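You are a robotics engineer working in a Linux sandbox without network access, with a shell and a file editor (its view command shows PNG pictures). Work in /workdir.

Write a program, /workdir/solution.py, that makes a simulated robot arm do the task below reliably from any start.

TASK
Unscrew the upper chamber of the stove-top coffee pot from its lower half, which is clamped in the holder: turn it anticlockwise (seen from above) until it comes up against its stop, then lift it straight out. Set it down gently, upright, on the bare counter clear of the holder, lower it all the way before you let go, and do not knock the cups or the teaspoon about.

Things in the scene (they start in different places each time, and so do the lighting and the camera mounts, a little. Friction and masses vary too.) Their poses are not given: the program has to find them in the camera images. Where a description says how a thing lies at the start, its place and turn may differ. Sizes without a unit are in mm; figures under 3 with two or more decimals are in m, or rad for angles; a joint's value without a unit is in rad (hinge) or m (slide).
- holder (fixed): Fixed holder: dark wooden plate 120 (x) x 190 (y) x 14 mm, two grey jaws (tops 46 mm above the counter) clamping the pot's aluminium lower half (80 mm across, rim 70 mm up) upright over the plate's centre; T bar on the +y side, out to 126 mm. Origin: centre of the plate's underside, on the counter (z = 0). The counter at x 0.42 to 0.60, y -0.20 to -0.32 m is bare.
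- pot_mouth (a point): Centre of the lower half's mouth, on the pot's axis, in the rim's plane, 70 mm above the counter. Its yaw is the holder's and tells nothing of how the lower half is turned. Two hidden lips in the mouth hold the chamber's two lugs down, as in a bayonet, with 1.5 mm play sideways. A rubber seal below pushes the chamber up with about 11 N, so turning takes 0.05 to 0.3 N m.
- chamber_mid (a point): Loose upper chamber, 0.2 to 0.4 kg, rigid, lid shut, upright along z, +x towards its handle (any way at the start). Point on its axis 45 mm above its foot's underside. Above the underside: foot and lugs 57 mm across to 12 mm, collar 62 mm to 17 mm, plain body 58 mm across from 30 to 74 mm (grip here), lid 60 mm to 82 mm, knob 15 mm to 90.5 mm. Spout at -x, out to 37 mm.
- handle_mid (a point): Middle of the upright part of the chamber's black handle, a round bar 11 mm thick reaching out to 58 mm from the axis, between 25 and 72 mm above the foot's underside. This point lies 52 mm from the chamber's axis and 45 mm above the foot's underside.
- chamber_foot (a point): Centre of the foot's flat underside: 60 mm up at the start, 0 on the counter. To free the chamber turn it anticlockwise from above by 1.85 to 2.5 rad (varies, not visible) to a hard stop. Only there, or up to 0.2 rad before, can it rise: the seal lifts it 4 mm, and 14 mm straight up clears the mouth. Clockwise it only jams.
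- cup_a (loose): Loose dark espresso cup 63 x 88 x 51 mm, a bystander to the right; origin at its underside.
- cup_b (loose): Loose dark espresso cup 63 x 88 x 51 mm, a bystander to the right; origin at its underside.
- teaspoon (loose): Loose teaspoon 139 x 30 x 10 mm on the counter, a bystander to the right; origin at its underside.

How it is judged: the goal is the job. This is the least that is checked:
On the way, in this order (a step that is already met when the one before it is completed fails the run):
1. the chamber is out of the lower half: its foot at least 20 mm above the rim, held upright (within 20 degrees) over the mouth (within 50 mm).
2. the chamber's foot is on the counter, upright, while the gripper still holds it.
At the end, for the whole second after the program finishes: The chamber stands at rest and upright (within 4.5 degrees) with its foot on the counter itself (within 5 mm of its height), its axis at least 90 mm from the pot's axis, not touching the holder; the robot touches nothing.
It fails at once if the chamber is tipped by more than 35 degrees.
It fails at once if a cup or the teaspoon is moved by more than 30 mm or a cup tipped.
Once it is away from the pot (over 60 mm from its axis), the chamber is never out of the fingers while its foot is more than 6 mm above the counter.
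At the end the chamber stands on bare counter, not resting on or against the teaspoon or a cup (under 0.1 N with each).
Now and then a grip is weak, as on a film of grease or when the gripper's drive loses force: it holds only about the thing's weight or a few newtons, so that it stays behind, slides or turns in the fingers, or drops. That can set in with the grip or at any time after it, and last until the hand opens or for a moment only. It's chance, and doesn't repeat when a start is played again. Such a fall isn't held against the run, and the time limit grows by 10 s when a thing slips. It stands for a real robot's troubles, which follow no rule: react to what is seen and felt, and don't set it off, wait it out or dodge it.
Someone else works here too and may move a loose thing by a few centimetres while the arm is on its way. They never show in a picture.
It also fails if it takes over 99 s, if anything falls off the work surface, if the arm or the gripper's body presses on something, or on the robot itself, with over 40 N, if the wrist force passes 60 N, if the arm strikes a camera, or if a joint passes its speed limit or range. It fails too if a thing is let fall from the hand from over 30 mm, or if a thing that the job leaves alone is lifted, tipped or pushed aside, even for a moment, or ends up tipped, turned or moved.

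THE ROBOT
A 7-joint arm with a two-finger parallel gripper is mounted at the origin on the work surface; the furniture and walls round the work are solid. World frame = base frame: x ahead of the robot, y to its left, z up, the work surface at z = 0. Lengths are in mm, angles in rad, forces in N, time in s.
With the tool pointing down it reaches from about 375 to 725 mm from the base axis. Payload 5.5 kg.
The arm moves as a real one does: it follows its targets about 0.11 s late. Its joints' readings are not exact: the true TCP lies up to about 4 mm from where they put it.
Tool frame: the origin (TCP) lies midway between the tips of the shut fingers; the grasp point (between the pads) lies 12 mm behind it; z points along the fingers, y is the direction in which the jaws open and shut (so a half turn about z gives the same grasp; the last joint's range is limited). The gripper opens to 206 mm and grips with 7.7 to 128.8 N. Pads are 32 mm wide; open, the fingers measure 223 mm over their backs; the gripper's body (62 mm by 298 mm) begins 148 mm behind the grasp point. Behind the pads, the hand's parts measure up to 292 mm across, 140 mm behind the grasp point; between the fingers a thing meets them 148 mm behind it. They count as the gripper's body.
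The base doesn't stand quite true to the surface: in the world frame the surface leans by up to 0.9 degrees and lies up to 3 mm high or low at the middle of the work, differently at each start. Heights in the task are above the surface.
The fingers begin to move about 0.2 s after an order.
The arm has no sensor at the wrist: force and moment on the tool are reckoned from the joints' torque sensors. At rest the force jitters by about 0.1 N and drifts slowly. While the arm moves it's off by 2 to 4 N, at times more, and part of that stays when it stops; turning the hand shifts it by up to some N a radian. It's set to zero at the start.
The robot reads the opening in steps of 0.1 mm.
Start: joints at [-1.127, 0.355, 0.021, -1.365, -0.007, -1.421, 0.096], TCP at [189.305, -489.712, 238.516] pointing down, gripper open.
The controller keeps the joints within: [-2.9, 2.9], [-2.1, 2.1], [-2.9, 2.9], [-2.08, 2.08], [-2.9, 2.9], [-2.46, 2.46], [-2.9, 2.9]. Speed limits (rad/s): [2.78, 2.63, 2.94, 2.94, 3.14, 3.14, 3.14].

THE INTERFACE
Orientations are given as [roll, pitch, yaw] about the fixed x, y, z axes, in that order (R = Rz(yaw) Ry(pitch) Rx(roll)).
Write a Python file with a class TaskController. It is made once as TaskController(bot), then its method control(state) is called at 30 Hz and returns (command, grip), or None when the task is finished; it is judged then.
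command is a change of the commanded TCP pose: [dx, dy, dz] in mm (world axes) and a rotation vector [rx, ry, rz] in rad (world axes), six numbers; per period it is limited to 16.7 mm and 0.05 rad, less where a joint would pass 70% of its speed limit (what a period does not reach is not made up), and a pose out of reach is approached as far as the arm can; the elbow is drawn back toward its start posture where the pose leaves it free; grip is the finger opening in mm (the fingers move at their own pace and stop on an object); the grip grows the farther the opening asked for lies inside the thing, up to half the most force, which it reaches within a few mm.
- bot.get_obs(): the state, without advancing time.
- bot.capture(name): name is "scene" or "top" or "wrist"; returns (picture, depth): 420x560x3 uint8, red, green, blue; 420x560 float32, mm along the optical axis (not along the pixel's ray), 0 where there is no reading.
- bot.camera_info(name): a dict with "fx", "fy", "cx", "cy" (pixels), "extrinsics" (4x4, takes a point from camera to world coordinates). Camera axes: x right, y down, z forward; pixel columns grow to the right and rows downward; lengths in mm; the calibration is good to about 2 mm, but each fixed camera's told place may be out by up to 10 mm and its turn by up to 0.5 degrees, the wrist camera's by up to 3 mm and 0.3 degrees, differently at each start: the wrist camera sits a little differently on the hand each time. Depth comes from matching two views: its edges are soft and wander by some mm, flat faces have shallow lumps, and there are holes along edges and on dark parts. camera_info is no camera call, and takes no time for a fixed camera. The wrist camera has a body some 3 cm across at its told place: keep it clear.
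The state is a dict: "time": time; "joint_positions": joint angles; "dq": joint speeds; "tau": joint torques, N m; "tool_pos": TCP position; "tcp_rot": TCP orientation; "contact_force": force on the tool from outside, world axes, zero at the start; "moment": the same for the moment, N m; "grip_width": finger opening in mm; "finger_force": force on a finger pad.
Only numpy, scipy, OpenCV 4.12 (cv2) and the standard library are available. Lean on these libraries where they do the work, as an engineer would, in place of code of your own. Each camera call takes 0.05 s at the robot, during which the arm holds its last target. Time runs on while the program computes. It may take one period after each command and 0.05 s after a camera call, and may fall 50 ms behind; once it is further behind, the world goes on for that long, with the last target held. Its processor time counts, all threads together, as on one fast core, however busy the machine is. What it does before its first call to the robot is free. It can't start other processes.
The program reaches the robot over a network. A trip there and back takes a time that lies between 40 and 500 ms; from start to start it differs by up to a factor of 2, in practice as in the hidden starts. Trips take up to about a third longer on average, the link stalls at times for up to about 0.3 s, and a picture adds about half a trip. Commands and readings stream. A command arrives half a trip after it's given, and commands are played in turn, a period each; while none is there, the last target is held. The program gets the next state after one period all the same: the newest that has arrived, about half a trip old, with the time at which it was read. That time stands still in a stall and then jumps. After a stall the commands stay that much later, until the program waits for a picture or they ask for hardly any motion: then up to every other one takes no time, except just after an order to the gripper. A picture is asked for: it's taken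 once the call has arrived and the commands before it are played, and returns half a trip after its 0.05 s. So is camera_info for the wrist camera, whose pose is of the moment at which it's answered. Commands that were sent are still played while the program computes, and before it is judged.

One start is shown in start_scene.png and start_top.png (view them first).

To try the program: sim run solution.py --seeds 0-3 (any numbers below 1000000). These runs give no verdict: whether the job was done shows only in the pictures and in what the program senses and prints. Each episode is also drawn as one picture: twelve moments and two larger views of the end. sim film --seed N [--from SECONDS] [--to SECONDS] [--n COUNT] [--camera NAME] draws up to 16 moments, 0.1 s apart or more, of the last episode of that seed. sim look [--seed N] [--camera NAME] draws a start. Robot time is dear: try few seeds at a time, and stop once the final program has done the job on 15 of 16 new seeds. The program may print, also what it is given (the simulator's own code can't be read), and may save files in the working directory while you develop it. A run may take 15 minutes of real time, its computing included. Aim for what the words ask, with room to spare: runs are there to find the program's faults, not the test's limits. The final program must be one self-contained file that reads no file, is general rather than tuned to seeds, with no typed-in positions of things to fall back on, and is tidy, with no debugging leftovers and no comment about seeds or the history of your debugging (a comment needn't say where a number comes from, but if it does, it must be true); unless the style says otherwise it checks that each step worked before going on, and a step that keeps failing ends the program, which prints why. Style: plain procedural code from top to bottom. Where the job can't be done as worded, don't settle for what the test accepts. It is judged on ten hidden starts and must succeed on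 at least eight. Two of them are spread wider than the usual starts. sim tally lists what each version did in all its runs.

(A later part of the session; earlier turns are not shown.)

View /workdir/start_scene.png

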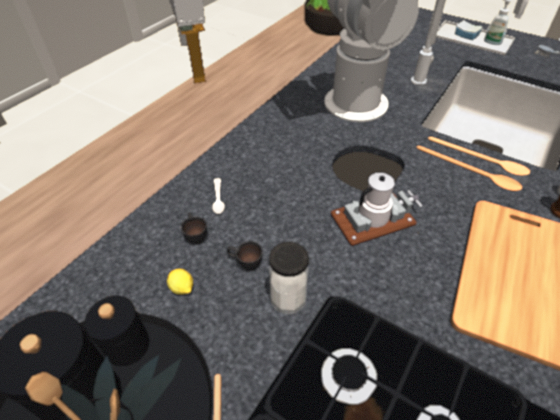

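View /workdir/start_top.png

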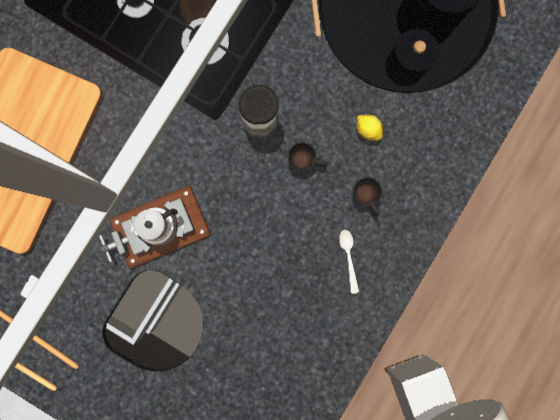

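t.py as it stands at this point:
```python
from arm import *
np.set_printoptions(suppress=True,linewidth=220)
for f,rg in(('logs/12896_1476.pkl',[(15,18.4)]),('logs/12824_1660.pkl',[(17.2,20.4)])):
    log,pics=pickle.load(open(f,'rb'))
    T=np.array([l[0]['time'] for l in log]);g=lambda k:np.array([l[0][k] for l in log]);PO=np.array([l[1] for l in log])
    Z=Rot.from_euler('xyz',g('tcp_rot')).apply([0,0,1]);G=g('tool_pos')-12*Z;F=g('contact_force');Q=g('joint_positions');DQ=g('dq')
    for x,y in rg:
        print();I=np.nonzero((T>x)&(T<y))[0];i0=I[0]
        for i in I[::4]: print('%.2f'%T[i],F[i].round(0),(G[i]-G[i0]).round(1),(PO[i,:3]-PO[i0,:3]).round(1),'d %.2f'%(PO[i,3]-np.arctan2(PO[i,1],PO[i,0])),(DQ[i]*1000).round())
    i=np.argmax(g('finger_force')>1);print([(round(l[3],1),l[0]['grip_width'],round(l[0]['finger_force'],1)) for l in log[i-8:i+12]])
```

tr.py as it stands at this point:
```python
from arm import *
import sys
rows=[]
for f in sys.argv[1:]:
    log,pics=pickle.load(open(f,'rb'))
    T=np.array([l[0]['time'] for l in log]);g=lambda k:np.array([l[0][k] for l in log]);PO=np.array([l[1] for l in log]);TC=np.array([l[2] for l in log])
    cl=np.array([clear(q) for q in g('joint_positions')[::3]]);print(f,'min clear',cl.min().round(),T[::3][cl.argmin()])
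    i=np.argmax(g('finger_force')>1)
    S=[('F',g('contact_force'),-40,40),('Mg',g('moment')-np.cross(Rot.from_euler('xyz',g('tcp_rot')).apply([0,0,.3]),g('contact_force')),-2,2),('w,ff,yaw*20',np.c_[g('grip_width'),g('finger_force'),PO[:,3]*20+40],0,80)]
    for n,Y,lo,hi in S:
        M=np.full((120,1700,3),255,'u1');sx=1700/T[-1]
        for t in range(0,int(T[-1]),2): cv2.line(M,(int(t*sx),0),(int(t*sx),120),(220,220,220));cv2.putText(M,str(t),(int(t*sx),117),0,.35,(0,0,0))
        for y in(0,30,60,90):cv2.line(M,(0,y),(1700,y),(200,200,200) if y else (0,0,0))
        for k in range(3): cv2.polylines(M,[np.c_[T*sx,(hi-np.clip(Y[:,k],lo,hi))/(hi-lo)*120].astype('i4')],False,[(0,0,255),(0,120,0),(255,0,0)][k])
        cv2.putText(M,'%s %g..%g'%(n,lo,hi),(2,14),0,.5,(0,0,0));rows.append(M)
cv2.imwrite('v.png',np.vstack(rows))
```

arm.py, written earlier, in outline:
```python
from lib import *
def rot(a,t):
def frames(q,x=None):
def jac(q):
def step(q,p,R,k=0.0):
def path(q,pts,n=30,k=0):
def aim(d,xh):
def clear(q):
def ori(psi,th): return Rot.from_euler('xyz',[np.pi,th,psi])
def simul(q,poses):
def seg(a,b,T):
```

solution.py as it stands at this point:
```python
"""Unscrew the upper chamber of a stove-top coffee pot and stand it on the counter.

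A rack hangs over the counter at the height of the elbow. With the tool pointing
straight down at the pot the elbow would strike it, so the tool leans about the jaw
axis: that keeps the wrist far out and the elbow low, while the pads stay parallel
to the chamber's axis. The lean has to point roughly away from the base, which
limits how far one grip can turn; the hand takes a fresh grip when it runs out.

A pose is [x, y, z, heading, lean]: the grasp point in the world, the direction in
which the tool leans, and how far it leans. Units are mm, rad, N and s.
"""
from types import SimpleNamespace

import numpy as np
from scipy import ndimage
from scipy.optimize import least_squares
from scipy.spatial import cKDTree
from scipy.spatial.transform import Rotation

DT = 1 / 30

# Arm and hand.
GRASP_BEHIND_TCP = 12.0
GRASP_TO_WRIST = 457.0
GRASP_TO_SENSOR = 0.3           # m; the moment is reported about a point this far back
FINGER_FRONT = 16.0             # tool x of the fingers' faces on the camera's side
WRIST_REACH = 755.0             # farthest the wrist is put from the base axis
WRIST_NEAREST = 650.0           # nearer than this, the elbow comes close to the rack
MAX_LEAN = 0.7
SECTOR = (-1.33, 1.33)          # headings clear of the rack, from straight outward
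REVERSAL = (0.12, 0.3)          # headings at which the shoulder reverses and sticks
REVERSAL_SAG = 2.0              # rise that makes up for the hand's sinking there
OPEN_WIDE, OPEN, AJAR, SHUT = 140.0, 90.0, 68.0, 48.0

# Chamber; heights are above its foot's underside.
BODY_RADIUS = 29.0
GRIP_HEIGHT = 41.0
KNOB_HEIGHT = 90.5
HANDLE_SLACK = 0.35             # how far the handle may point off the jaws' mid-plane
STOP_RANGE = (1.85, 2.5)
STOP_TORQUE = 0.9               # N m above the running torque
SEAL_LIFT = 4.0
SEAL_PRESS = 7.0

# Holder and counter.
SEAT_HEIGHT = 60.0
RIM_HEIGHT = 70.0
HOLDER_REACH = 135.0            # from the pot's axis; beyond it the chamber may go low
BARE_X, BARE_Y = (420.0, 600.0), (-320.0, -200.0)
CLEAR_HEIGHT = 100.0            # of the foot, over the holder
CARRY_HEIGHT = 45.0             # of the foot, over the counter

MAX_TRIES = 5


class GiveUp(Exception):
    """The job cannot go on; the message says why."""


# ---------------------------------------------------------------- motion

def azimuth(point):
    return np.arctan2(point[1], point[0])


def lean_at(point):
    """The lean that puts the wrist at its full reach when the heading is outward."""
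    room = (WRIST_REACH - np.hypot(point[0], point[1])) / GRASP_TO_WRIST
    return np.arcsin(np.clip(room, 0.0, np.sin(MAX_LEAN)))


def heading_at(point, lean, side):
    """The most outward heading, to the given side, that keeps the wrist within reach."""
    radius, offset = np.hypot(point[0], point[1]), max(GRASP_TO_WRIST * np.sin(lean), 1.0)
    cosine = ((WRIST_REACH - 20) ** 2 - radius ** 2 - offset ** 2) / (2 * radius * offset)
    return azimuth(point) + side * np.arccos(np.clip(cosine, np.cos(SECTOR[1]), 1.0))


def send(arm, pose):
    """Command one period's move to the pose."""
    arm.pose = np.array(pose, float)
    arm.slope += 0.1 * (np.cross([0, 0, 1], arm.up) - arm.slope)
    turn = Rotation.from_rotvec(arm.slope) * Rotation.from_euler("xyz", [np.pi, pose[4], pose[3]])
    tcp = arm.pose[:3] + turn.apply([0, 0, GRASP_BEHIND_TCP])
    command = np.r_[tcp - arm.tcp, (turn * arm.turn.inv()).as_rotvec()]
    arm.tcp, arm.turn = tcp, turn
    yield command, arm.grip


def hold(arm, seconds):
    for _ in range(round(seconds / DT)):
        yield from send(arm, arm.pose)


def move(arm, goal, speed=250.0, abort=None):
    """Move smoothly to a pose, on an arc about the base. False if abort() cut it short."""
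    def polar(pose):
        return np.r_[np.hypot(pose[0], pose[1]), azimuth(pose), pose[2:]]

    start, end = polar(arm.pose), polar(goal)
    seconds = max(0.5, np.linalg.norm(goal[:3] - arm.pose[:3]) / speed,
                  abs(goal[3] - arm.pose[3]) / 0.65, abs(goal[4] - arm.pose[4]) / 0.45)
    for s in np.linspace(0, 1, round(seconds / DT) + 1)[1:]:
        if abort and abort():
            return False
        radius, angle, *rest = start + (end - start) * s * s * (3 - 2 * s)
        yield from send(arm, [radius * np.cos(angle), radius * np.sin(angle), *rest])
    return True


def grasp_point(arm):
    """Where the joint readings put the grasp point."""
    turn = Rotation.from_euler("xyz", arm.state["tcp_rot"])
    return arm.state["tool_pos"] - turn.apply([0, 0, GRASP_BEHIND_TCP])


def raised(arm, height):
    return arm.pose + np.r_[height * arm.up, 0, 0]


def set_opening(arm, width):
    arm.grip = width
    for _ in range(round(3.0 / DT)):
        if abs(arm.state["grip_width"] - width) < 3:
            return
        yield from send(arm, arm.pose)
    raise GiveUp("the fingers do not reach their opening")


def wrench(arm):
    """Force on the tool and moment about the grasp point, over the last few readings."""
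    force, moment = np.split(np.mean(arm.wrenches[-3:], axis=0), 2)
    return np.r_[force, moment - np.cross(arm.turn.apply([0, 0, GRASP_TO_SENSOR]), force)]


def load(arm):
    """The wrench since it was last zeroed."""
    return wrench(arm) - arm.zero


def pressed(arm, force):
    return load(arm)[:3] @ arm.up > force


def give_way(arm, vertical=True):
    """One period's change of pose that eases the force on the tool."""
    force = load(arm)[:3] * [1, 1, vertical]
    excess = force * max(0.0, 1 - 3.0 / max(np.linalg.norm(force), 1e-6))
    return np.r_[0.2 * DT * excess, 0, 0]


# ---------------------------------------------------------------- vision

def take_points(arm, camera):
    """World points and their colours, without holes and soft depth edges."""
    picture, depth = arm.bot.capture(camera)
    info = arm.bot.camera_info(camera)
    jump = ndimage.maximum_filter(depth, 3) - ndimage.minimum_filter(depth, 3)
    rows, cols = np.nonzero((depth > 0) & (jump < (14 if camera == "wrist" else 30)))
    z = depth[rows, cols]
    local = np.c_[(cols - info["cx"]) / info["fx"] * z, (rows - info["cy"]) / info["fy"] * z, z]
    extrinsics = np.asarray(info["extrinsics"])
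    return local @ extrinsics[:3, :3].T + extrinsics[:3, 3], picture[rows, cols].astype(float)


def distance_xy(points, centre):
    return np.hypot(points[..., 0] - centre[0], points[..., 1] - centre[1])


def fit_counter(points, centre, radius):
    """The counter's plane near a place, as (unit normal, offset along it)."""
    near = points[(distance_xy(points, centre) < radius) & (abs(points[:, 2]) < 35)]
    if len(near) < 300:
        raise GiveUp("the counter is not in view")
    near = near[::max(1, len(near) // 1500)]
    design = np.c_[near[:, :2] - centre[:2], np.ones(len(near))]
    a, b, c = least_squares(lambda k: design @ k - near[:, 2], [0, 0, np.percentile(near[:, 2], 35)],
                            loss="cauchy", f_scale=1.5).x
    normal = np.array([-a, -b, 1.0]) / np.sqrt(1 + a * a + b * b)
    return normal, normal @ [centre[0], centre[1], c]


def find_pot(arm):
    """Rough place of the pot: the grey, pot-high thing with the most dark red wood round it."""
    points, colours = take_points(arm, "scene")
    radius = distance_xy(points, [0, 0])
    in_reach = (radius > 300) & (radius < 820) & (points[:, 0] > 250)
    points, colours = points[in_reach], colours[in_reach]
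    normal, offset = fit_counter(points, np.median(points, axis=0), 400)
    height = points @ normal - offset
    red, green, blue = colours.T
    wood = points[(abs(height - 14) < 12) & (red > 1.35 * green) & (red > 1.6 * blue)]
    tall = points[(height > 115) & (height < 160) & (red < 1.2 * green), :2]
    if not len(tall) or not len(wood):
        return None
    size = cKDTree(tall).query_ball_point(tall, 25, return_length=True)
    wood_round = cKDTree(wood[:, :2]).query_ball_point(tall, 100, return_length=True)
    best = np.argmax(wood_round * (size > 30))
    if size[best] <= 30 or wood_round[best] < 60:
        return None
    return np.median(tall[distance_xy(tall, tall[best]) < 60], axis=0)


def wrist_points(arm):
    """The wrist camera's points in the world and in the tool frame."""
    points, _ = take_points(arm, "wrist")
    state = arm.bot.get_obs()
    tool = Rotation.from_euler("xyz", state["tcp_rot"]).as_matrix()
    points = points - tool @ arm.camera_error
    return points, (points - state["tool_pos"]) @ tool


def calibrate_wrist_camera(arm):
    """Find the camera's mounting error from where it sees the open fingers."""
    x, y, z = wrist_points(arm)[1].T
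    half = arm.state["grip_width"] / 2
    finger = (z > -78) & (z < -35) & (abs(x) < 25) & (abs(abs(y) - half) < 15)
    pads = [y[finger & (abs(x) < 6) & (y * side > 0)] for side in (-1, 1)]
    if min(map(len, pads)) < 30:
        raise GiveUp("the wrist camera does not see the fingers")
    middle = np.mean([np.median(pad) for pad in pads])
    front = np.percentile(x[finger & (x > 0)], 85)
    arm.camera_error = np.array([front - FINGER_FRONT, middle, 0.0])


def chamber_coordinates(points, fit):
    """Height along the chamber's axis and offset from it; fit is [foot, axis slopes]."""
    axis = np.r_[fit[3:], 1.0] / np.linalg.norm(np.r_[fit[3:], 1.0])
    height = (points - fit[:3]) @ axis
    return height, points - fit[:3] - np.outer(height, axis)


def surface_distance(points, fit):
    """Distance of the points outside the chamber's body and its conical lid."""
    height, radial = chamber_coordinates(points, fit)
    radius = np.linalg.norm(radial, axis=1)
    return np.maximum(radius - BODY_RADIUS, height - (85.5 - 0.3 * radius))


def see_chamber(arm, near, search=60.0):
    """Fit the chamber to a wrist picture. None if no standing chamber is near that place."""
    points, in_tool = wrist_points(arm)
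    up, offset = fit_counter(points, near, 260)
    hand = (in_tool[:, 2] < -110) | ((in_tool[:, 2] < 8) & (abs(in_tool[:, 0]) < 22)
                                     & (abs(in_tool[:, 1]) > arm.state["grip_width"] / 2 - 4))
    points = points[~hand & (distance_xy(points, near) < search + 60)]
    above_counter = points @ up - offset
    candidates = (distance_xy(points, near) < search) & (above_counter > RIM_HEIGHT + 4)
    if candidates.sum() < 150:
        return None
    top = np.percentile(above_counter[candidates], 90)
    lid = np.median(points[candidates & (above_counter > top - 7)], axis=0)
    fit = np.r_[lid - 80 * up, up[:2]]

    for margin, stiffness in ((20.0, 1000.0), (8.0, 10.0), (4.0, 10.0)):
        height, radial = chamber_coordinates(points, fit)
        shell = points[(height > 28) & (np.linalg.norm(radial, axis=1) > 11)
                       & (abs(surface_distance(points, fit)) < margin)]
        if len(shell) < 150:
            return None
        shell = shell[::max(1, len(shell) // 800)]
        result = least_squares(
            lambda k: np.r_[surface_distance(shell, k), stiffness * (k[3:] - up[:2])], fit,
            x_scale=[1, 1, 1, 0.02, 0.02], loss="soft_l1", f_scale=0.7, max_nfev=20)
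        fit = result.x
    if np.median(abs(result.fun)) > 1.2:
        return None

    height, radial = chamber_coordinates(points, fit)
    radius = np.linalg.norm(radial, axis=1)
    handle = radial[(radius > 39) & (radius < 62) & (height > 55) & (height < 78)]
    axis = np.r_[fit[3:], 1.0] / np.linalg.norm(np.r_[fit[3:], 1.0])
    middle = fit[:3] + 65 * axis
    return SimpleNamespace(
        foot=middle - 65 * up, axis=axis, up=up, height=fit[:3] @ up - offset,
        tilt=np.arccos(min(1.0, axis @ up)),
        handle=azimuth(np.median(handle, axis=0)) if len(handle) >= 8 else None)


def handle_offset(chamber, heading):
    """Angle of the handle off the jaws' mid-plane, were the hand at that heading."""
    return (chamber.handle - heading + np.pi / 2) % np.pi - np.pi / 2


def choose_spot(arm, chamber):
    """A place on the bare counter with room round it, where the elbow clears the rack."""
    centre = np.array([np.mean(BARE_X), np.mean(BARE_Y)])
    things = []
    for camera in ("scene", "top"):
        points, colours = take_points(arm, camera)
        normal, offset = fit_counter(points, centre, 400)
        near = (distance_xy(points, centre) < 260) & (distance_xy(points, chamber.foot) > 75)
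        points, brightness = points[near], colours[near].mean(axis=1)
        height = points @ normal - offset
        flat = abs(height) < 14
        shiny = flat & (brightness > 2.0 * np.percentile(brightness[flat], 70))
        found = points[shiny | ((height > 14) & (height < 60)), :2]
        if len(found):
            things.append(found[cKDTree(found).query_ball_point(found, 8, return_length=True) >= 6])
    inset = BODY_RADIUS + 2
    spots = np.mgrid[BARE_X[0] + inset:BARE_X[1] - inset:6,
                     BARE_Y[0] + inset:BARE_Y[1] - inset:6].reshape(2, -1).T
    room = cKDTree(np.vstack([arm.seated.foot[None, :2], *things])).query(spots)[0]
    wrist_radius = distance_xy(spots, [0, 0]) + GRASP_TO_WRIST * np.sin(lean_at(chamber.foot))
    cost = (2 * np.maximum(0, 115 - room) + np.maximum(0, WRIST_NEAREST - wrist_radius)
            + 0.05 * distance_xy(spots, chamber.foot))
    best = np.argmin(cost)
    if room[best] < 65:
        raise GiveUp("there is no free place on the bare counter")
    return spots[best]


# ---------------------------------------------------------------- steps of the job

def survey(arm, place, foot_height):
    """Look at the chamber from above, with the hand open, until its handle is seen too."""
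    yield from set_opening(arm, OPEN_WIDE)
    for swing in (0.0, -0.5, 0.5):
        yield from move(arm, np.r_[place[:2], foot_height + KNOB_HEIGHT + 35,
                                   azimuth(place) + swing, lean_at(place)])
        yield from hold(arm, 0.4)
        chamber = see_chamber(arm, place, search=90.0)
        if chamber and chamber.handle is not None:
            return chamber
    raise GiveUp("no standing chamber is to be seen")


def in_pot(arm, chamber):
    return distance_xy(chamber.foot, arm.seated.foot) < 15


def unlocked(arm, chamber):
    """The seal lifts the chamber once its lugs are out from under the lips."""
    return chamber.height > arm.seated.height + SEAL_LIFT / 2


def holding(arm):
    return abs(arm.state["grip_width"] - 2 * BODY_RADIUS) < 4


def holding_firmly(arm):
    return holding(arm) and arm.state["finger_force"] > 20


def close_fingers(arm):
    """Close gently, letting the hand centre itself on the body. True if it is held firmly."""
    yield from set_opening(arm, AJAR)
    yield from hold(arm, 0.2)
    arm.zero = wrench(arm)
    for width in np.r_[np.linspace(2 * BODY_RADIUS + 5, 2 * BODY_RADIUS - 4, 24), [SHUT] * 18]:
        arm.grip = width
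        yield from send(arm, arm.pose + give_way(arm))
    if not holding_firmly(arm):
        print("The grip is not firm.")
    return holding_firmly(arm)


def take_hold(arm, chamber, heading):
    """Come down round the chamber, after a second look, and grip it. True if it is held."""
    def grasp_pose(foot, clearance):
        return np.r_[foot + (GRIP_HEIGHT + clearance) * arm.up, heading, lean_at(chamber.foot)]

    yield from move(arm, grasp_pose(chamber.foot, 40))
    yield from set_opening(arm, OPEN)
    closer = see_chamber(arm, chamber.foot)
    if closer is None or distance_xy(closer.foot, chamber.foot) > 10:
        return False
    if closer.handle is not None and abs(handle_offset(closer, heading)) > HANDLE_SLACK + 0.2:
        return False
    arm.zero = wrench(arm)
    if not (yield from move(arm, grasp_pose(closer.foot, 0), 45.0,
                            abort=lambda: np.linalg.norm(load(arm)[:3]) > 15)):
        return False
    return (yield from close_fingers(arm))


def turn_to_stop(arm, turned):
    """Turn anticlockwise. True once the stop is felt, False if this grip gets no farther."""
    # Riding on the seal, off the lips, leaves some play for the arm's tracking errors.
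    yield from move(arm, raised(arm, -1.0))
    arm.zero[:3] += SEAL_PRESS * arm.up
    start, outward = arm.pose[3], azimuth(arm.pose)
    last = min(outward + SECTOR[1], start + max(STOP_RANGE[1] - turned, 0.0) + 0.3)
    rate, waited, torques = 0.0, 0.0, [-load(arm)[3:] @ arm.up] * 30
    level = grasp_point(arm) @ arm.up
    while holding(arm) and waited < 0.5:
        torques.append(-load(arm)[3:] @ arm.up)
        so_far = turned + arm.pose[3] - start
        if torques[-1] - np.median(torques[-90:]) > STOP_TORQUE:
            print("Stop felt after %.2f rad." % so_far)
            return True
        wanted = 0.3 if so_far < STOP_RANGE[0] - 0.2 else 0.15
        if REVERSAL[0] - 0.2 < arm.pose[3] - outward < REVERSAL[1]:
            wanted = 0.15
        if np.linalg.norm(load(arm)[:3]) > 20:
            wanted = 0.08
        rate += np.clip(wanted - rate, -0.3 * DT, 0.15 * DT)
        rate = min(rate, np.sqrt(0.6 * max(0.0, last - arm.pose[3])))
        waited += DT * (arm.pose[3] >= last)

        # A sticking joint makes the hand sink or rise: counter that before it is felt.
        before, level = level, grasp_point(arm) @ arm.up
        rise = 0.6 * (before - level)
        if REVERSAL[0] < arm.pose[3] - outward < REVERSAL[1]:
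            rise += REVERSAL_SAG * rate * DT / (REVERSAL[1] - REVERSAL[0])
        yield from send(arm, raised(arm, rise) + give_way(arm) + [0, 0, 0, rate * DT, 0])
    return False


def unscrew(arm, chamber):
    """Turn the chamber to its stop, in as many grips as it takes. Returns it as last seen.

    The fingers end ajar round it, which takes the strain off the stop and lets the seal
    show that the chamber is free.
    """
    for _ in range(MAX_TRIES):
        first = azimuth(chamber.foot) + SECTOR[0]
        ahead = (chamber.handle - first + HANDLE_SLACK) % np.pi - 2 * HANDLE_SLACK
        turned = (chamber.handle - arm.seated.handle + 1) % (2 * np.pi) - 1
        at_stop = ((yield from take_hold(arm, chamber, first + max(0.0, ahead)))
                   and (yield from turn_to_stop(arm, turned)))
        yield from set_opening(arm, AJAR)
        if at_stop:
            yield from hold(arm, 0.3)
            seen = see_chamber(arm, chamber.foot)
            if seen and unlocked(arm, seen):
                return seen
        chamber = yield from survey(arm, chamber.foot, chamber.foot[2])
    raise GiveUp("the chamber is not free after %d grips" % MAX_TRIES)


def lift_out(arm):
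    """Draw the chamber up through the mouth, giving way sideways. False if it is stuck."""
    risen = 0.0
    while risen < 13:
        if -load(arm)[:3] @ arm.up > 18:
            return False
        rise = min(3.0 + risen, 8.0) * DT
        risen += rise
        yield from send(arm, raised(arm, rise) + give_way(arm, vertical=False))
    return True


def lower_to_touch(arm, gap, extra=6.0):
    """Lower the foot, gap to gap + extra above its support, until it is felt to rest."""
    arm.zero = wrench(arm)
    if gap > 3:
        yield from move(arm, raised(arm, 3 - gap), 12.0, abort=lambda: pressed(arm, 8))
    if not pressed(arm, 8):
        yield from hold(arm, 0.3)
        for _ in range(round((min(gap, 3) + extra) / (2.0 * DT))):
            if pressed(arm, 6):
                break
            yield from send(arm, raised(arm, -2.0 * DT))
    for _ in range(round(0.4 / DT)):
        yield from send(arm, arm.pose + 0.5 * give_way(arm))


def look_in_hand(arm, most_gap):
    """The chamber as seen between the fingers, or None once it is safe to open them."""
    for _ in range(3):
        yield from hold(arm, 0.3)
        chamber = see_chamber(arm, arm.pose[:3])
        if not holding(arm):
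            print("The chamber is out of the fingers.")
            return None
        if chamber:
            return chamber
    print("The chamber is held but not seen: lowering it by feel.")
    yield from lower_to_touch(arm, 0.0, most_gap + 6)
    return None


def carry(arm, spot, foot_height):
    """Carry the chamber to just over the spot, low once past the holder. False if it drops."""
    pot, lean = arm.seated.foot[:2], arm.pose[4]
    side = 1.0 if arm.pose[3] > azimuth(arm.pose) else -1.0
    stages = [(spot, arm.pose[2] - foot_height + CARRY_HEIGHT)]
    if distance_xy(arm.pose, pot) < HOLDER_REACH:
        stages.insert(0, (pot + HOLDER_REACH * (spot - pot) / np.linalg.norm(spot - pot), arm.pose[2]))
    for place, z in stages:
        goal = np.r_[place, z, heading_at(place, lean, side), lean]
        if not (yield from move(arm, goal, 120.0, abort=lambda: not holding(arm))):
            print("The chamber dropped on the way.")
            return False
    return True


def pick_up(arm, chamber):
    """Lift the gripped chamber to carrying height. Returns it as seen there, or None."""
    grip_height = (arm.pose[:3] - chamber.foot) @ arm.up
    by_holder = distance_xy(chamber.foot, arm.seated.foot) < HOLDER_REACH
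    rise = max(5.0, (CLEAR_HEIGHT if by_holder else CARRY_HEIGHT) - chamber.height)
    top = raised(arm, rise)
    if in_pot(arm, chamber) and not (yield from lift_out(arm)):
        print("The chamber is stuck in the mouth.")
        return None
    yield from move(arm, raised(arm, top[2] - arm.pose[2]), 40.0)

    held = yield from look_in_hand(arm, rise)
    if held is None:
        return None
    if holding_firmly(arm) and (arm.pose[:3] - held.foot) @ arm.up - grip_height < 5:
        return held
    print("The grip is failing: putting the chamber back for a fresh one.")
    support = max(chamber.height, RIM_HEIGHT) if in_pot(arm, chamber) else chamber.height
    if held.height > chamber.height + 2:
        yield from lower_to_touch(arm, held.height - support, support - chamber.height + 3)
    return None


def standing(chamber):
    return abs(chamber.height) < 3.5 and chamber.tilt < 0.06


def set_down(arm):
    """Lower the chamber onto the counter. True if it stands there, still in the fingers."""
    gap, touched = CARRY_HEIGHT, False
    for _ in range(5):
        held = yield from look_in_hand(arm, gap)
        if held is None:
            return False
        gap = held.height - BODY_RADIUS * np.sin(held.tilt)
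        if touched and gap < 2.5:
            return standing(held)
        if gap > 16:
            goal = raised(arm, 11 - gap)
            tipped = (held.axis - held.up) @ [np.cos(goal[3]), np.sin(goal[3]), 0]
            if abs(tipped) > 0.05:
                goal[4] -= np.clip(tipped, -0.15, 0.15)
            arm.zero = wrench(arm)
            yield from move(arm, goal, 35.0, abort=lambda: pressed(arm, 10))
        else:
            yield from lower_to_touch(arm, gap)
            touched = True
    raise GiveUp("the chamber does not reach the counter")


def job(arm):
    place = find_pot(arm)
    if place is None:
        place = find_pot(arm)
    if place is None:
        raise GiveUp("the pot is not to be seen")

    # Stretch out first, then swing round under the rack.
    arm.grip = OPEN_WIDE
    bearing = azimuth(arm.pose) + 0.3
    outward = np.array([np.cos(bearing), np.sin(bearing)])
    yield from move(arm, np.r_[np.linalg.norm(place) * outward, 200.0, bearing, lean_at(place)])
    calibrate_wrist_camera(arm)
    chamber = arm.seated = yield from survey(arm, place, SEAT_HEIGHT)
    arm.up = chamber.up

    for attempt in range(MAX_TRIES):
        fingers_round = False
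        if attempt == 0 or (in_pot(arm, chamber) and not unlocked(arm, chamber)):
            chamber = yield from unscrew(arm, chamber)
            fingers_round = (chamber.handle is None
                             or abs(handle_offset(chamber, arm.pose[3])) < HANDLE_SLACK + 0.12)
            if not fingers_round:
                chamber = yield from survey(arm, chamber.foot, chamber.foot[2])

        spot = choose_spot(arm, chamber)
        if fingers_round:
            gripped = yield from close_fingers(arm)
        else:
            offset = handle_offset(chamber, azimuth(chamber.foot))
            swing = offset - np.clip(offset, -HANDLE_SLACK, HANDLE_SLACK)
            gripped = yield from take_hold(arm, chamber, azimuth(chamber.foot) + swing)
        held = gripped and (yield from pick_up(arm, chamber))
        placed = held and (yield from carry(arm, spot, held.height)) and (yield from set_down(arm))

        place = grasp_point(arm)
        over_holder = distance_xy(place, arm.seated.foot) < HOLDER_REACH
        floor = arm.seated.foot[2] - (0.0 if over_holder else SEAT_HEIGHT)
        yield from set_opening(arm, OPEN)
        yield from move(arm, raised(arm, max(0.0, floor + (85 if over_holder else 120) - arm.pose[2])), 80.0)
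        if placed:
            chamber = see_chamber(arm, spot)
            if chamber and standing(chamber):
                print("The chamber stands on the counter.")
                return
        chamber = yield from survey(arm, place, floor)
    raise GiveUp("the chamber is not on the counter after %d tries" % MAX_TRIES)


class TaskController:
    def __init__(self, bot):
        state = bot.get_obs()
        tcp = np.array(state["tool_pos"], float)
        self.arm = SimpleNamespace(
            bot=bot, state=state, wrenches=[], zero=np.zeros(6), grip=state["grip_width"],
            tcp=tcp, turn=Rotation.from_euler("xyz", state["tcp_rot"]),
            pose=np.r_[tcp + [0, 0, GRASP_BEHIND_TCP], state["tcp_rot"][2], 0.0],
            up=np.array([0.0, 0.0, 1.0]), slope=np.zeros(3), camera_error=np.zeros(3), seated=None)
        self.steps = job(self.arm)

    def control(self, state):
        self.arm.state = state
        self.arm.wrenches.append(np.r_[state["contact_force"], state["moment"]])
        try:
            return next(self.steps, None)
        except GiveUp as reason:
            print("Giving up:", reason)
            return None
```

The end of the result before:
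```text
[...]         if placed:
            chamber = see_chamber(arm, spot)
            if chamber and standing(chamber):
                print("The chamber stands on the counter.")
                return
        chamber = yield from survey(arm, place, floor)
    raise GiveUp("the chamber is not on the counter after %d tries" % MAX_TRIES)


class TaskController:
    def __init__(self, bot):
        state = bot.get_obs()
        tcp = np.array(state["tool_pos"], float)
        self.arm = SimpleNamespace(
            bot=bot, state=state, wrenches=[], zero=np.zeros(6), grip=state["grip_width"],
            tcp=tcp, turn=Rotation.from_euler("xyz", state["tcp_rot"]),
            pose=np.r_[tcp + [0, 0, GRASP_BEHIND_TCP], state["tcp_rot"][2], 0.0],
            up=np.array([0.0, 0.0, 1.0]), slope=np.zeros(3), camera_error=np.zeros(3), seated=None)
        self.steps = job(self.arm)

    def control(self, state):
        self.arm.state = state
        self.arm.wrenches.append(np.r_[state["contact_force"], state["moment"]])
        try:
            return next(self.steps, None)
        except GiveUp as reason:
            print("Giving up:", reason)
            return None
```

```bash
cd /workdir; cat > ed.py <<'E'
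s=open('solution.py').read()
def rep(a,b):
    global s
    assert s.count(a)==1,a
    s=s.replace(a,b)
a=s.index("def choose_spot");b=s.index("# ---------------------------------------------------------------- steps")
s=s[:a]+'''def room_at(spots, points):
    """Distance from each spot to the nearest of the points, stray ones left out."""
    points = points[:, :2]
    if len(points):
        points = points[cKDTree(points).query_ball_point(points, 8, return_length=True) >= 6]
    return cKDTree(points).query(spots)[0] if len(points) else np.inf


def choose_spot(arm, chamber):
    """A place on the bare counter with room for chamber and hand, and for the elbow above."""
    centre = np.array([np.mean(BARE_X), np.mean(BARE_Y)])
    inset = BODY_RADIUS + 2
    spots = np.mgrid[BARE_X[0] + inset:BARE_X[1] - inset:6,
                     BARE_Y[0] + inset:BARE_Y[1] - inset:6].reshape(2, -1).T
    lean = lean_at(chamber.foot)
    palm_height = GRIP_HEIGHT + PALM_BEHIND * np.cos(lean) - PALM_HALF_DEPTH * np.sin(lean)
    room, palm_room = distance_xy(spots, arm.seated.foot), np.inf
    for camera in ("scene", "top"):
        points, colours = take_points(arm, camera)
        normal, offset = fit_counter(points, centre, 400)
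        near = (distance_xy(points, centre) < 300) & (distance_xy(points, chamber.foot) > 75)
        points, brightness = points[near], colours[near].mean(axis=1)
        height = points @ normal - offset
        flat = abs(height) < 14
        shiny = flat & (brightness > 2.0 * np.percentile(brightness[flat], 70))
        room = np.minimum(room, room_at(spots, points[shiny | ((height > 14) & (height < 60))]))
        tall = (height > palm_height - 20) & (height < 165) & (distance_xy(points, chamber.foot) > 110)
        palm_room = np.minimum(palm_room, room_at(spots, points[tall]))
    wrist_radius = distance_xy(spots, [0, 0]) + GRASP_TO_WRIST * np.sin(lean)
    cost = (2 * np.maximum(0, 115 - room) + np.maximum(0, PALM_REACH - palm_room)
            + np.maximum(0, WRIST_NEAREST - wrist_radius) + 0.05 * distance_xy(spots, chamber.foot))
    best = np.argmin(cost)
    if room[best] < 65:
        raise GiveUp("there is no free place on the bare counter")
    return spots[best]


'''+s[b:]
rep("WRIST_REACH = 755.0","""PALM_BEHIND, PALM_HALF_DEPTH = 140.0, 31.0
PALM_REACH = 215.0              # of the leaning palm's low corners, from the grasp point
WRIST_REACH = 755.0""")
rep("chamber.tilt < 0.06","chamber.tilt < 0.07")
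rep("""    calibrate_wrist_camera(arm)
    chamber""","""    yield from set_opening(arm, OPEN_WIDE)
    yield from hold(arm, 0.3)
    calibrate_wrist_camera(arm)
    chamber""")
rep("""        yield from set_opening(arm, OPEN)
        yield from move(arm, raised(arm, max(0.0, floor + (85 if over_holder else 120) - arm.pose[2])), 80.0)
""","""        rise = floor + (85 if over_holder else 120) - arm.pose[2]
        yield from set_opening(arm, OPEN)
        yield from move(arm, raised(arm, max(0.0, rise)), 80.0)
""")
rep("""        place = grasp_point(arm)
""","""        # Let go and look: either the job is done, or the next try starts from what is seen.
        place = grasp_point(arm)
""")
rep("""        first = azimuth(chamber.foot) + SECTOR[0]
""","""        # Start as far clockwise as the rack and the handle allow.
        first = azimuth(chamber.foot) + SECTOR[0]
""")
open('solution.py','w').write(s)
E
python3 ed.py
cat > t.py <<'E'
import glob,pickle,numpy as np,solution as S
from types import SimpleNamespace as N
for f in glob.glob('logs/*.pkl'):
    log,pics=pickle.load(open(f,'rb'));i=[k for k,p in enumerate(pics) if p[0]=='top'][0];D={'scene':pics[i-1],'top':pics[i]}
    c=N(foot=np.array([l[1][:3] for l in log if l[0]['finger_force']>30][0]))
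    arm=N(bot=N(capture=lambda n:D[n][1],camera_info=lambda n:D[n][2]),seated=c)
    print(c.foot.round(),S.lean_at(c.foot).round(2),S.choose_spot(arm,c))
E
python3 t.py && sim run solution.py --seeds 100-105
```

```text
[616.  45. 101.] 0.3 [ 529. -235.]
[564.  46. 101.] 0.43 [ 529. -235.]
[611.  -5.  98.] 0.32 [ 487. -235.]
[557. -33. 101.] 0.45 [ 499. -235.]
[554.  33. 102.] 0.45 [ 511. -235.]
[587.  93. 107.] 0.36 [ 523. -235.]
[511. -11. 107.] 0.56 [ 511. -235.]
[668. -44. 100.] 0.19 [ 511. -253.]
[558.  31. 101.] 0.44 [ 529. -235.]
[457. 119. 103.] 0.67 [ 457. -235.]
seed 100: ran (51.16 s, 0.93 s of it while the program computed)
  peaks (forces smoothed over 0.04 s; joint_speed as a share of its limit): {'wrist_N': 41.62, 'joint_speed': 0.47}
  printed:
    The grip is not firm.
    Stop felt after 2.31 rad.
    The chamber stands on the counter.
seed 101: ran (53.14 s, 0.77 s of it while the program computed)
  peaks (forces smoothed over 0.04 s; joint_speed as a share of its limit): {'wrist_N': 36.48, 'joint_speed': 0.53}
  printed:
    Stop felt after 2.12 rad.
    The chamber stands on the counter.
seed 102: ran (51.96 s, 0.98 s of it while the program computed)
  peaks (forces smoothed over 0.04 s; joint_speed as a share of its limit): {'wrist_N': 32.18, 'joint_speed': 0.33}
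  printed:
    Stop felt after 2.26 rad.
    The chamber stands on the counter.
seed 103: ran (41.76 s, 0.68 s of it while the program computed)
  peaks (forces smoothed over 0.04 s; joint_speed as a share of its limit): {'wrist_N': 19.09, 'joint_speed': 0.51}
  printed:
    Stop felt after 2.11 rad.
    The chamber stands on the counter.
seed 104: ran (52.03 s, 0.83 s of it while the program computed)
  peaks (forces smoothed over 0.04 s; joint_speed as a share of its limit): {'wrist_N': 26.9, 'joint_speed': 0.53}
  printed:
    Stop felt after 2.19 rad.
    The chamber stands on the counter.
seed 105: ran (54.83 s, 0.82 s of it while the program computed)
  peaks (forces smoothed over 0.04 s; joint_speed as a share of its limit): {'wrist_N': 49.52, 'joint_speed': 0.57}
  printed:
    Stop felt after 2.12 rad.
    The chamber stands on the counter.
seed 100 drawn, picture: /workdir/pics/film_33_100.png
seed 101 drawn, picture: /workdir/pics/film_33_101.png
seed 102 drawn, picture: /workdir/pics/film_33_102.png
seed 103 drawn, picture: /workdir/pics/film_33_103.png
seed 104 drawn, picture: /workdir/pics/film_33_104.png
seed 105 drawn, picture: /workdir/pics/film_33_105.png
6 run
```

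```bash
cd /workdir; cat solution.py tail.py > dev.py; sim run dev.py --seeds 100,105 | tee o.txt; python3 tr.py $(grep -o 'logs/.*pkl' o.txt)
cat > sp.py <<'E'
from arm import *
import sys
np.set_printoptions(suppress=True,linewidth=220)
for f in sys.argv[1:]:
    log,pics=pickle.load(open(f,'rb'))
    T=np.array([l[0]['time'] for l in log]);g=lambda k:np.array([l[0][k] for l in log]);PO=np.array([l[1] for l in log])
    Z=Rot.from_euler('xyz',g('tcp_rot')).apply([0,0,1]);G=g('tool_pos')-12*Z;F=g('contact_force');DQ=g('dq')
    k=np.linalg.norm(F,axis=1).argmax();I=np.arange(k-60,k+24);i0=I[0];print(f,PO[k].round(2))
    for i in I[::3]: print('%.2f'%T[i],F[i].round(0),(G[i]-G[i0]).round(1),(PO[i,:3]-PO[i0,:3]).round(1),'d %.2f'%(PO[i,3]-np.arctan2(PO[i,1],PO[i,0])),(DQ[i]*1000).round())
E
python3 sp.py $(grep -o 'logs/.*pkl' o.txt)
```

View /workdir/v.png

```text
seed 100: ran (40.93 s, 0.59 s of it while the program computed)
  peaks (forces smoothed over 0.04 s; joint_speed as a share of its limit): {'wrist_N': 47.21, 'joint_speed': 0.47}
  printed:
    Stop felt after 2.31 rad.
    The chamber stands on the counter.
    /workdir/logs/13040_1696.pkl
seed 105: ran (54.7 s, 0.8 s of it while the program computed)
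  peaks (forces smoothed over 0.04 s; joint_speed as a share of its limit): {'wrist_N': 47.89, 'joint_speed': 0.57}
  printed:
    Stop felt after 2.12 rad.
    The chamber stands on the counter.
    /workdir/logs/12959_1843.pkl
seed 100 drawn, picture: /workdir/pics/film_35_100.png
seed 105 drawn, picture: /workdir/pics/film_35_105.png
2 run
logs/13040_1696.pkl min clear 30.0 7.6333
logs/12959_1843.pkl min clear 41.0 27.0417
logs/13040_1696.pkl [ 486.62 -252.82   38.83   -0.09    0.45]
35.42 [ 1.  2. -2.] [0. 0. 0.] [0. 0. 0.] d 0.38 [-5.  0. 12. -5. -9.  3.  6.]
35.52 [ 2.  2. -2.] [-0.   0.  -0.3] [-0.   0.  -0.2] d 0.38 [-5. -0. 14. -7. -8.  3.  5.]
35.63 [ 1.  2. -2.] [-0.   0.1 -0.6] [-0.   0.  -0.4] d 0.38 [-5. -0. 11. -5. -9.  2.  6.]
35.73 [ 1.  3. -2.] [-0.1  0.1 -0.8] [-0.   0.  -0.6] d 0.38 [-5.  0. 11. -7. -8.  3.  6.]
35.83 [ 1.  3. -2.] [-0.1  0.1 -1. ] [-0.   0.  -0.8] d 0.38 [-4.  0. 10. -6. -7.  4.  5.]
35.93 [ 2.  3. -2.] [-0.1  0.1 -1.3] [-0.  0. -1.] d 0.38 [-4. -0.  9. -6. -7.  4.  5.]
36.02 [ 2.  3. -2.] [-0.1  0.1 -1.5] [-0.   0.  -1.2] d 0.38 [-4.  0.  9. -5. -7.  3.  5.]
36.12 [ 1.  3. -2.] [-0.1  0.1 -1.7] [-0.   0.  -1.4] d 0.38 [-4.  0. 10. -5. -7.  3.  4.]
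36.23 [ 2.  2. -2.] [-0.1  0.1 -1.9] [-0.   0.  -1.6] d 0.38 [-4. -0.  9. -4. -6.  3.  4.]
36.33 [ 2.  2. -2.] [-0.1  0.1 -2.1] [-0.   0.  -1.8] d 0.38 [-4. -0.  9. -4. -6.  5.  4.]
36.42 [ 2.  2. -1.] [-0.2  0.1 -2.3] [-0.  0. -2.] d 0.38 [-4. -1.  7. -4. -6. -1.  4.]
36.52 [2. 4. 9.] [-0.2  0.1 -2.4] [-0.  0. -2.] d 0.38 [-2. -1.  6. -1. -5. -1.  4.]
36.63 [ 2.  6. 19.] [-0.2  0.1 -2.4] [-0.   0.  -1.9] d 0.38 [-2. -0.  6. -1. -5. -1.  3.]
36.72 [ 2.  7. 26.] [-0.2  0.1 -2.4] [ 0.   0.1 -1.7] d 0.38 [-2. -0.  6. -1. -5. -0.  3.]
36.83 [ 0.  9. 34.] [-0.2  0.1 -2.4] [ 0.   0.1 -1.4] d 0.38 [-2. -0.  6. -1. -4. -1.  2.]
36.92 [-1. 10. 40.] [-0.1  0.1 -2.5] [ 0.   0.1 -1.3] d 0.38 [-2. -0.  6. -1. -5. -0.  3.]
37.02 [-1. 11. 42.] [-0.1  0.1 -2.5] [ 0.   0.1 -1.3] d 0.38 [-2. -0.  6. -1. -5. -1.  3.]
37.13 [-1. 10. 42.] [-0.1  0.1 -2.5] [ 0.   0.1 -1.3] d 0.38 [-3.  0.  6.  1. -4. -3.  2.]
37.57 [ 1. 11. 48.] [-0.2  0.1 -2.5] [ 0.   0.1 -1.3] d 0.38 [-0.  0. -0. -0. -0.  1.  0.]
37.67 [ 1. 11. 48.] [-0.2  0.1 -2.5] [ 0.   0.1 -1.3] d 0.38 [ 0.  1.  0. -0.  0. -0.  0.]
37.76 [ 1. 11. 48.] [-0.2  0.1 -2.5] [ 0.   0.1 -1.3] d 0.38 [-0.  1. -0. -1.  0.  0.  1.]
37.76 [ 1. 11. 48.] [-0.2  0.1 -2.5] [ 0.   0.1 -1.3] d 0.38 [-0.  1. -0. -1.  0.  0.  1.]
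37.76 [ 1. 11. 48.] [-0.2  0.1 -2.5] [ 0.   0.1 -1.3] d 0.38 [-0.  1. -0. -1.  0.  0.  1.]
38.06 [2. 3. 1.] [-1.   0.4 -3.2] [ 0.   0.1 -0.3] d 0.38 [-2. -1.  0. -0. -0. -1. -0.]
38.16 [2. 3. 1.] [-1.   0.4 -3.2] [0.1 0.1 4.7] d 0.38 [-1. -0. -0.  1. -1. -0. -0.]
38.27 [1. 2. 1.] [-0.9  0.3 -3. ] [ 0.1  0.1 12.8] d 0.38 [-3. -9.  5. -0. -0.  0.  3.]
38.37 [1. 2. 1.] [-0.4  0.2 -2.5] [ 0.2  0.1 23.2] d 0.38 [ -3. -14.  12.  -1. -10.   0.   2.]
38.42 [1. 3. 0.] [-0.1  0.2 -2. ] [ 0.3  0.1 34.9] d 0.38 [ -3. -21.   9.  -0.  -3.  -1.  -0.]
logs/12959_1843.pkl [ 528.52 -234.73   41.4    -0.42    0.34]
48.91 [-1. -2. -1.] [0. 0. 0.] [0. 0. 0.] d -0.00 [-4.  0. 10. -6. -7.  5.  4.]
49.03 [-0. -2. -0.] [-0.   0.1 -0.3] [-0.   0.  -0.2] d -0.00 [-5.  0. 11. -7. -6.  5.  3.]
49.13 [-0. -2. -0.] [-0.   0.1 -0.5] [-0.   0.  -0.4] d -0.00 [-5.  1.  9. -6. -6.  5.  4.]
49.23 [-0. -2. -1.] [-0.1  0.1 -0.7] [-0.   0.  -0.6] d -0.00 [-4. -1.  8. -6. -6.  5.  3.]
49.34 [-0. -2. -1.] [-0.1  0.1 -1. ] [-0.   0.  -0.8] d -0.00 [-3. -0.  8. -5. -6.  4.  5.]
49.42 [-0. -2. -1.] [-0.1  0.1 -1.2] [-0.  0. -1.] d -0.00 [-3. -0.  8. -6. -6.  5.  4.]
49.52 [-0. -2. -1.] [-0.1  0.1 -1.3] [-0.   0.  -1.2] d -0.00 [-4.  0.  8. -5. -5.  4.  4.]
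49.63 [-0. -2. -1.] [-0.1  0.1 -1.6] [-0.   0.  -1.4] d -0.00 [-4. -0.  7. -6. -5.  5.  3.]
49.73 [-0. -2. -1.] [-0.1  0.1 -1.8] [-0.   0.  -1.6] d -0.00 [-3.  0.  8. -5. -6.  4.  3.]
49.82 [-0. -1. -1.] [-0.1  0.1 -1.9] [-0.   0.  -1.8] d -0.00 [-3. -0.  8. -5. -6.  5.  3.]
49.93 [-1. -2. -1.] [-0.   0.1 -2.1] [-0.  0. -2.] d -0.00 [-3. -0.  7. -4. -5.  4.  4.]
50.03 [-1. -2. -1.] [-0.1  0.1 -2.5] [-0.   0.  -2.2] d -0.00 [-3.  5.  6. -4. -6.  5.  3.]
50.12 [-0. -1. 11.] [-0.2  0.1 -2.7] [-0.   0.  -2.3] d -0.00 [-4.  0.  9. -2. -7. -0.  1.]
50.24 [-2.  0. 18.] [-0.2  0.1 -2.8] [-0.   0.  -2.2] d -0.00 [-3. -0.  5. -2. -3. -1.  1.]
50.34 [-2.  0. 23.] [-0.2  0.1 -2.8] [-0.  0. -2.] d -0.00 [-2. -1.  5. -2. -4.  1.  1.]
50.42 [-3.  1. 26.] [-0.2  0.1 -2.8] [-0.1  0.1 -1.8] d -0.00 [-2.  1.  5. -0. -3. -1.  2.]
50.52 [-4.  2. 31.] [-0.2  0.1 -2.8] [-0.1  0.1 -1.6] d -0.00 [-2.  0.  4. -0. -3. -1.  2.]
50.63 [-5.  2. 35.] [-0.2  0.1 -2.9] [-0.1  0.1 -1.6] d -0.00 [-3.  1.  4.  0. -3. -1.  2.]
50.73 [-5.  2. 38.] [-0.2  0.  -2.9] [-0.1  0.1 -1.6] d -0.00 [-2. -0.  4. -1. -3.  0.  2.]
50.83 [-6.  3. 42.] [-0.2  0.  -2.9] [-0.1  0.1 -1.6] d -0.00 [-2. -0.  4.  1. -3. -1.  2.]
51.42 [-7.  3. 49.] [-0.1 -0.  -2.9] [-0.1  0.1 -1.6] d -0.00 [ 0. -0. -0. -0.  0.  0.  0.]
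51.52 [-7.  3. 49.] [-0.1 -0.  -2.9] [-0.1  0.1 -1.6] d -0.00 [ 0. -1. -0.  0. -0. -0. -0.]
51.62 [-7.  3. 49.] [-0.1 -0.  -2.9] [-0.1  0.1 -1.6] d -0.00 [-0.  1. -0. -1. -0.  0. -0.]
51.72 [-1. -1.  0.] [-0.3  0.  -3.3] [-0.1  0.1 -1.6] d -0.00 [ -4.   0.  12. -19.  -6.  -1.   0.]
51.83 [-1. -1.  1.] [-0.8  0.5 -3.6] [-0.1  0.1 -1.6] d -0.00 [-3. -0.  6. -7. -1. -1. -0.]
51.93 [-0. -1.  1.] [-0.9  0.5 -3.7] [-0.1  0.1  0.6] d -0.00 [-2.  0.  2.  0. -2. -1.  1.]
52.02 [-0. -1.  1.] [-0.9  0.4 -3.7] [-0.   0.   6.8] d -0.00 [-1. -0.  2. -0. -2.  1.  1.]
52.12 [-1. -1.  1.] [-0.8  0.4 -3.7] [ 0.1  0.  15.9] d -0.00 [-1.  0.  7. -1. -3.  0.  2.]
```

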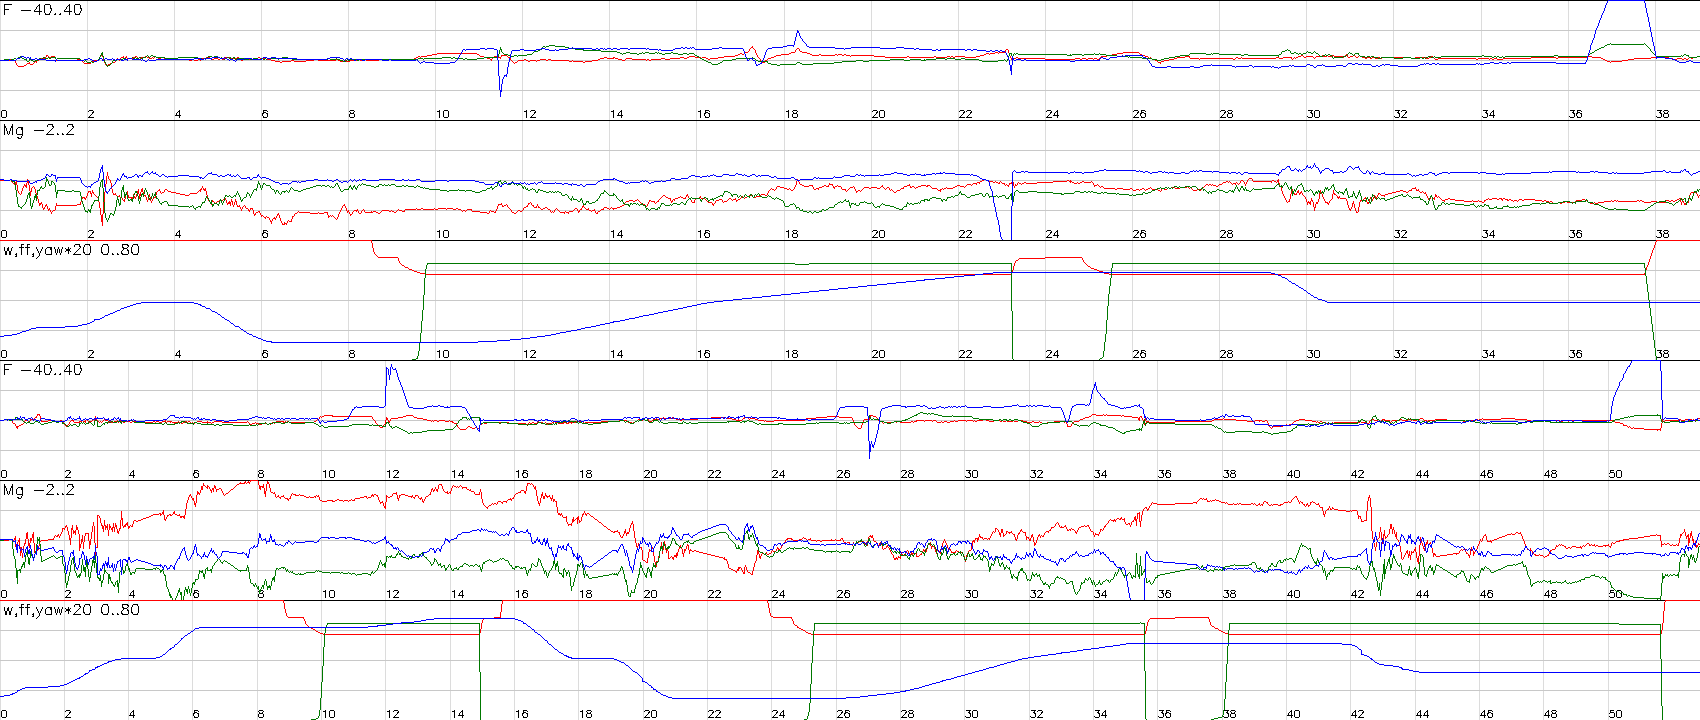

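```bash
cd /workdir; cat > ed.py <<'E'
s=open('solution.py').read()
def rep(a,b):
    global s
    assert s.count(a)==1,a
    s=s.replace(a,b)
a=s.index("def lower_to_touch");b=s.index("def look_in_hand")
s=s[:a]+'''def lower_to_touch(arm, gap, extra=6.0):
    """Lower the foot, gap to gap + extra above its support. True if it is felt to rest."""
    arm.zero = wrench(arm)
    if gap > 3:
        if not (yield from move(arm, raised(arm, 3 - gap), 12.0, abort=lambda: pressed(arm, 8))):
            return True
        yield from hold(arm, 0.3)
    for _ in range(round((min(gap, 3) + extra) / (1.6 * DT))):
        if pressed(arm, 6):
            return True
        yield from send(arm, raised(arm, -1.6 * DT))
    return False


def let_go(arm):
    """Open the fingers, easing off until they have begun to move."""
    arm.grip = OPEN
    for _ in range(round(0.4 / DT)):
        yield from send(arm, arm.pose + give_way(arm))
    yield from set_opening(arm, OPEN)


'''+s[b:]
rep("""            yield from lower_to_touch(arm, gap)
            touched = True
""","""            start = arm.pose[2]
            if (yield from lower_to_touch(arm, gap)) and start - arm.pose[2] > gap - 2.5:
                return holding(arm) and held.tilt < UPRIGHT
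            lowered = True
""")
rep("gap, touched = CARRY","gap, lowered = CARRY")
rep("if touched and gap < 2.5","if lowered and gap < 2")
rep("chamber.tilt < 0.07","chamber.tilt < UPRIGHT")
rep("SEAL_LIFT = 4.0\n","UPRIGHT = 0.07\nSEAL_LIFT = 4.0\n")
rep("""        yield from set_opening(arm, OPEN)
        yield from move(arm, raised(arm, max(0.0, rise)), 80.0)
""","""        yield from let_go(arm)
        yield from move(arm, raised(arm, max(0.0, rise)), 80.0)
""")
rep("""    # Riding on the seal, off the lips, leaves some play for the arm's tracking errors.
    yield from move(arm, raised(arm, -1.0))
    arm.zero[:3] += SEAL_PRESS * arm.up
    start, outward = arm.pose[3], azimuth(arm.pose)
""","""    start, outward = arm.pose[3], azimuth(arm.pose)
    # Riding on the seal, off the lips, leaves some play for the arm's tracking errors.
    # Past the reversal the hand sinks into the seal by itself as it sets off.
    if start - outward < REVERSAL[0]:
        yield from move(arm, raised(arm, -1.0))
    arm.zero[:3] += SEAL_PRESS * arm.up
""")
open('solution.py','w').write(s)
E
python3 ed.py; cat solution.py tail.py > dev.py; sim run dev.py --seeds 100,105 | tee o.txt; python3 tr.py $(grep -o 'logs/.*pkl' o.txt)
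```

View /workdir/v.png

```text
seed 100: ran (40.63 s, 0.68 s of it while the program computed)
  peaks (forces smoothed over 0.04 s; joint_speed as a share of its limit): {'wrist_N': 19.87, 'joint_speed': 0.47}
  printed:
    Stop felt after 2.31 rad.
    The chamber stands on the counter.
    /workdir/logs/13040_1696.pkl
seed 105: ran (53.07 s, 0.82 s of it while the program computed)
  peaks (forces smoothed over 0.04 s; joint_speed as a share of its limit): {'wrist_N': 39.25, 'joint_speed': 0.57}
  printed:
    Stop felt after 2.18 rad.
    The chamber stands on the counter.
    /workdir/logs/12959_1843.pkl
seed 100 drawn, picture: /workdir/pics/film_37_100.png
seed 105 drawn, picture: /workdir/pics/film_37_105.png
2 run
logs/13040_1696.pkl min clear 30.0 7.675
logs/12959_1843.pkl min clear 42.0 26.4583
```

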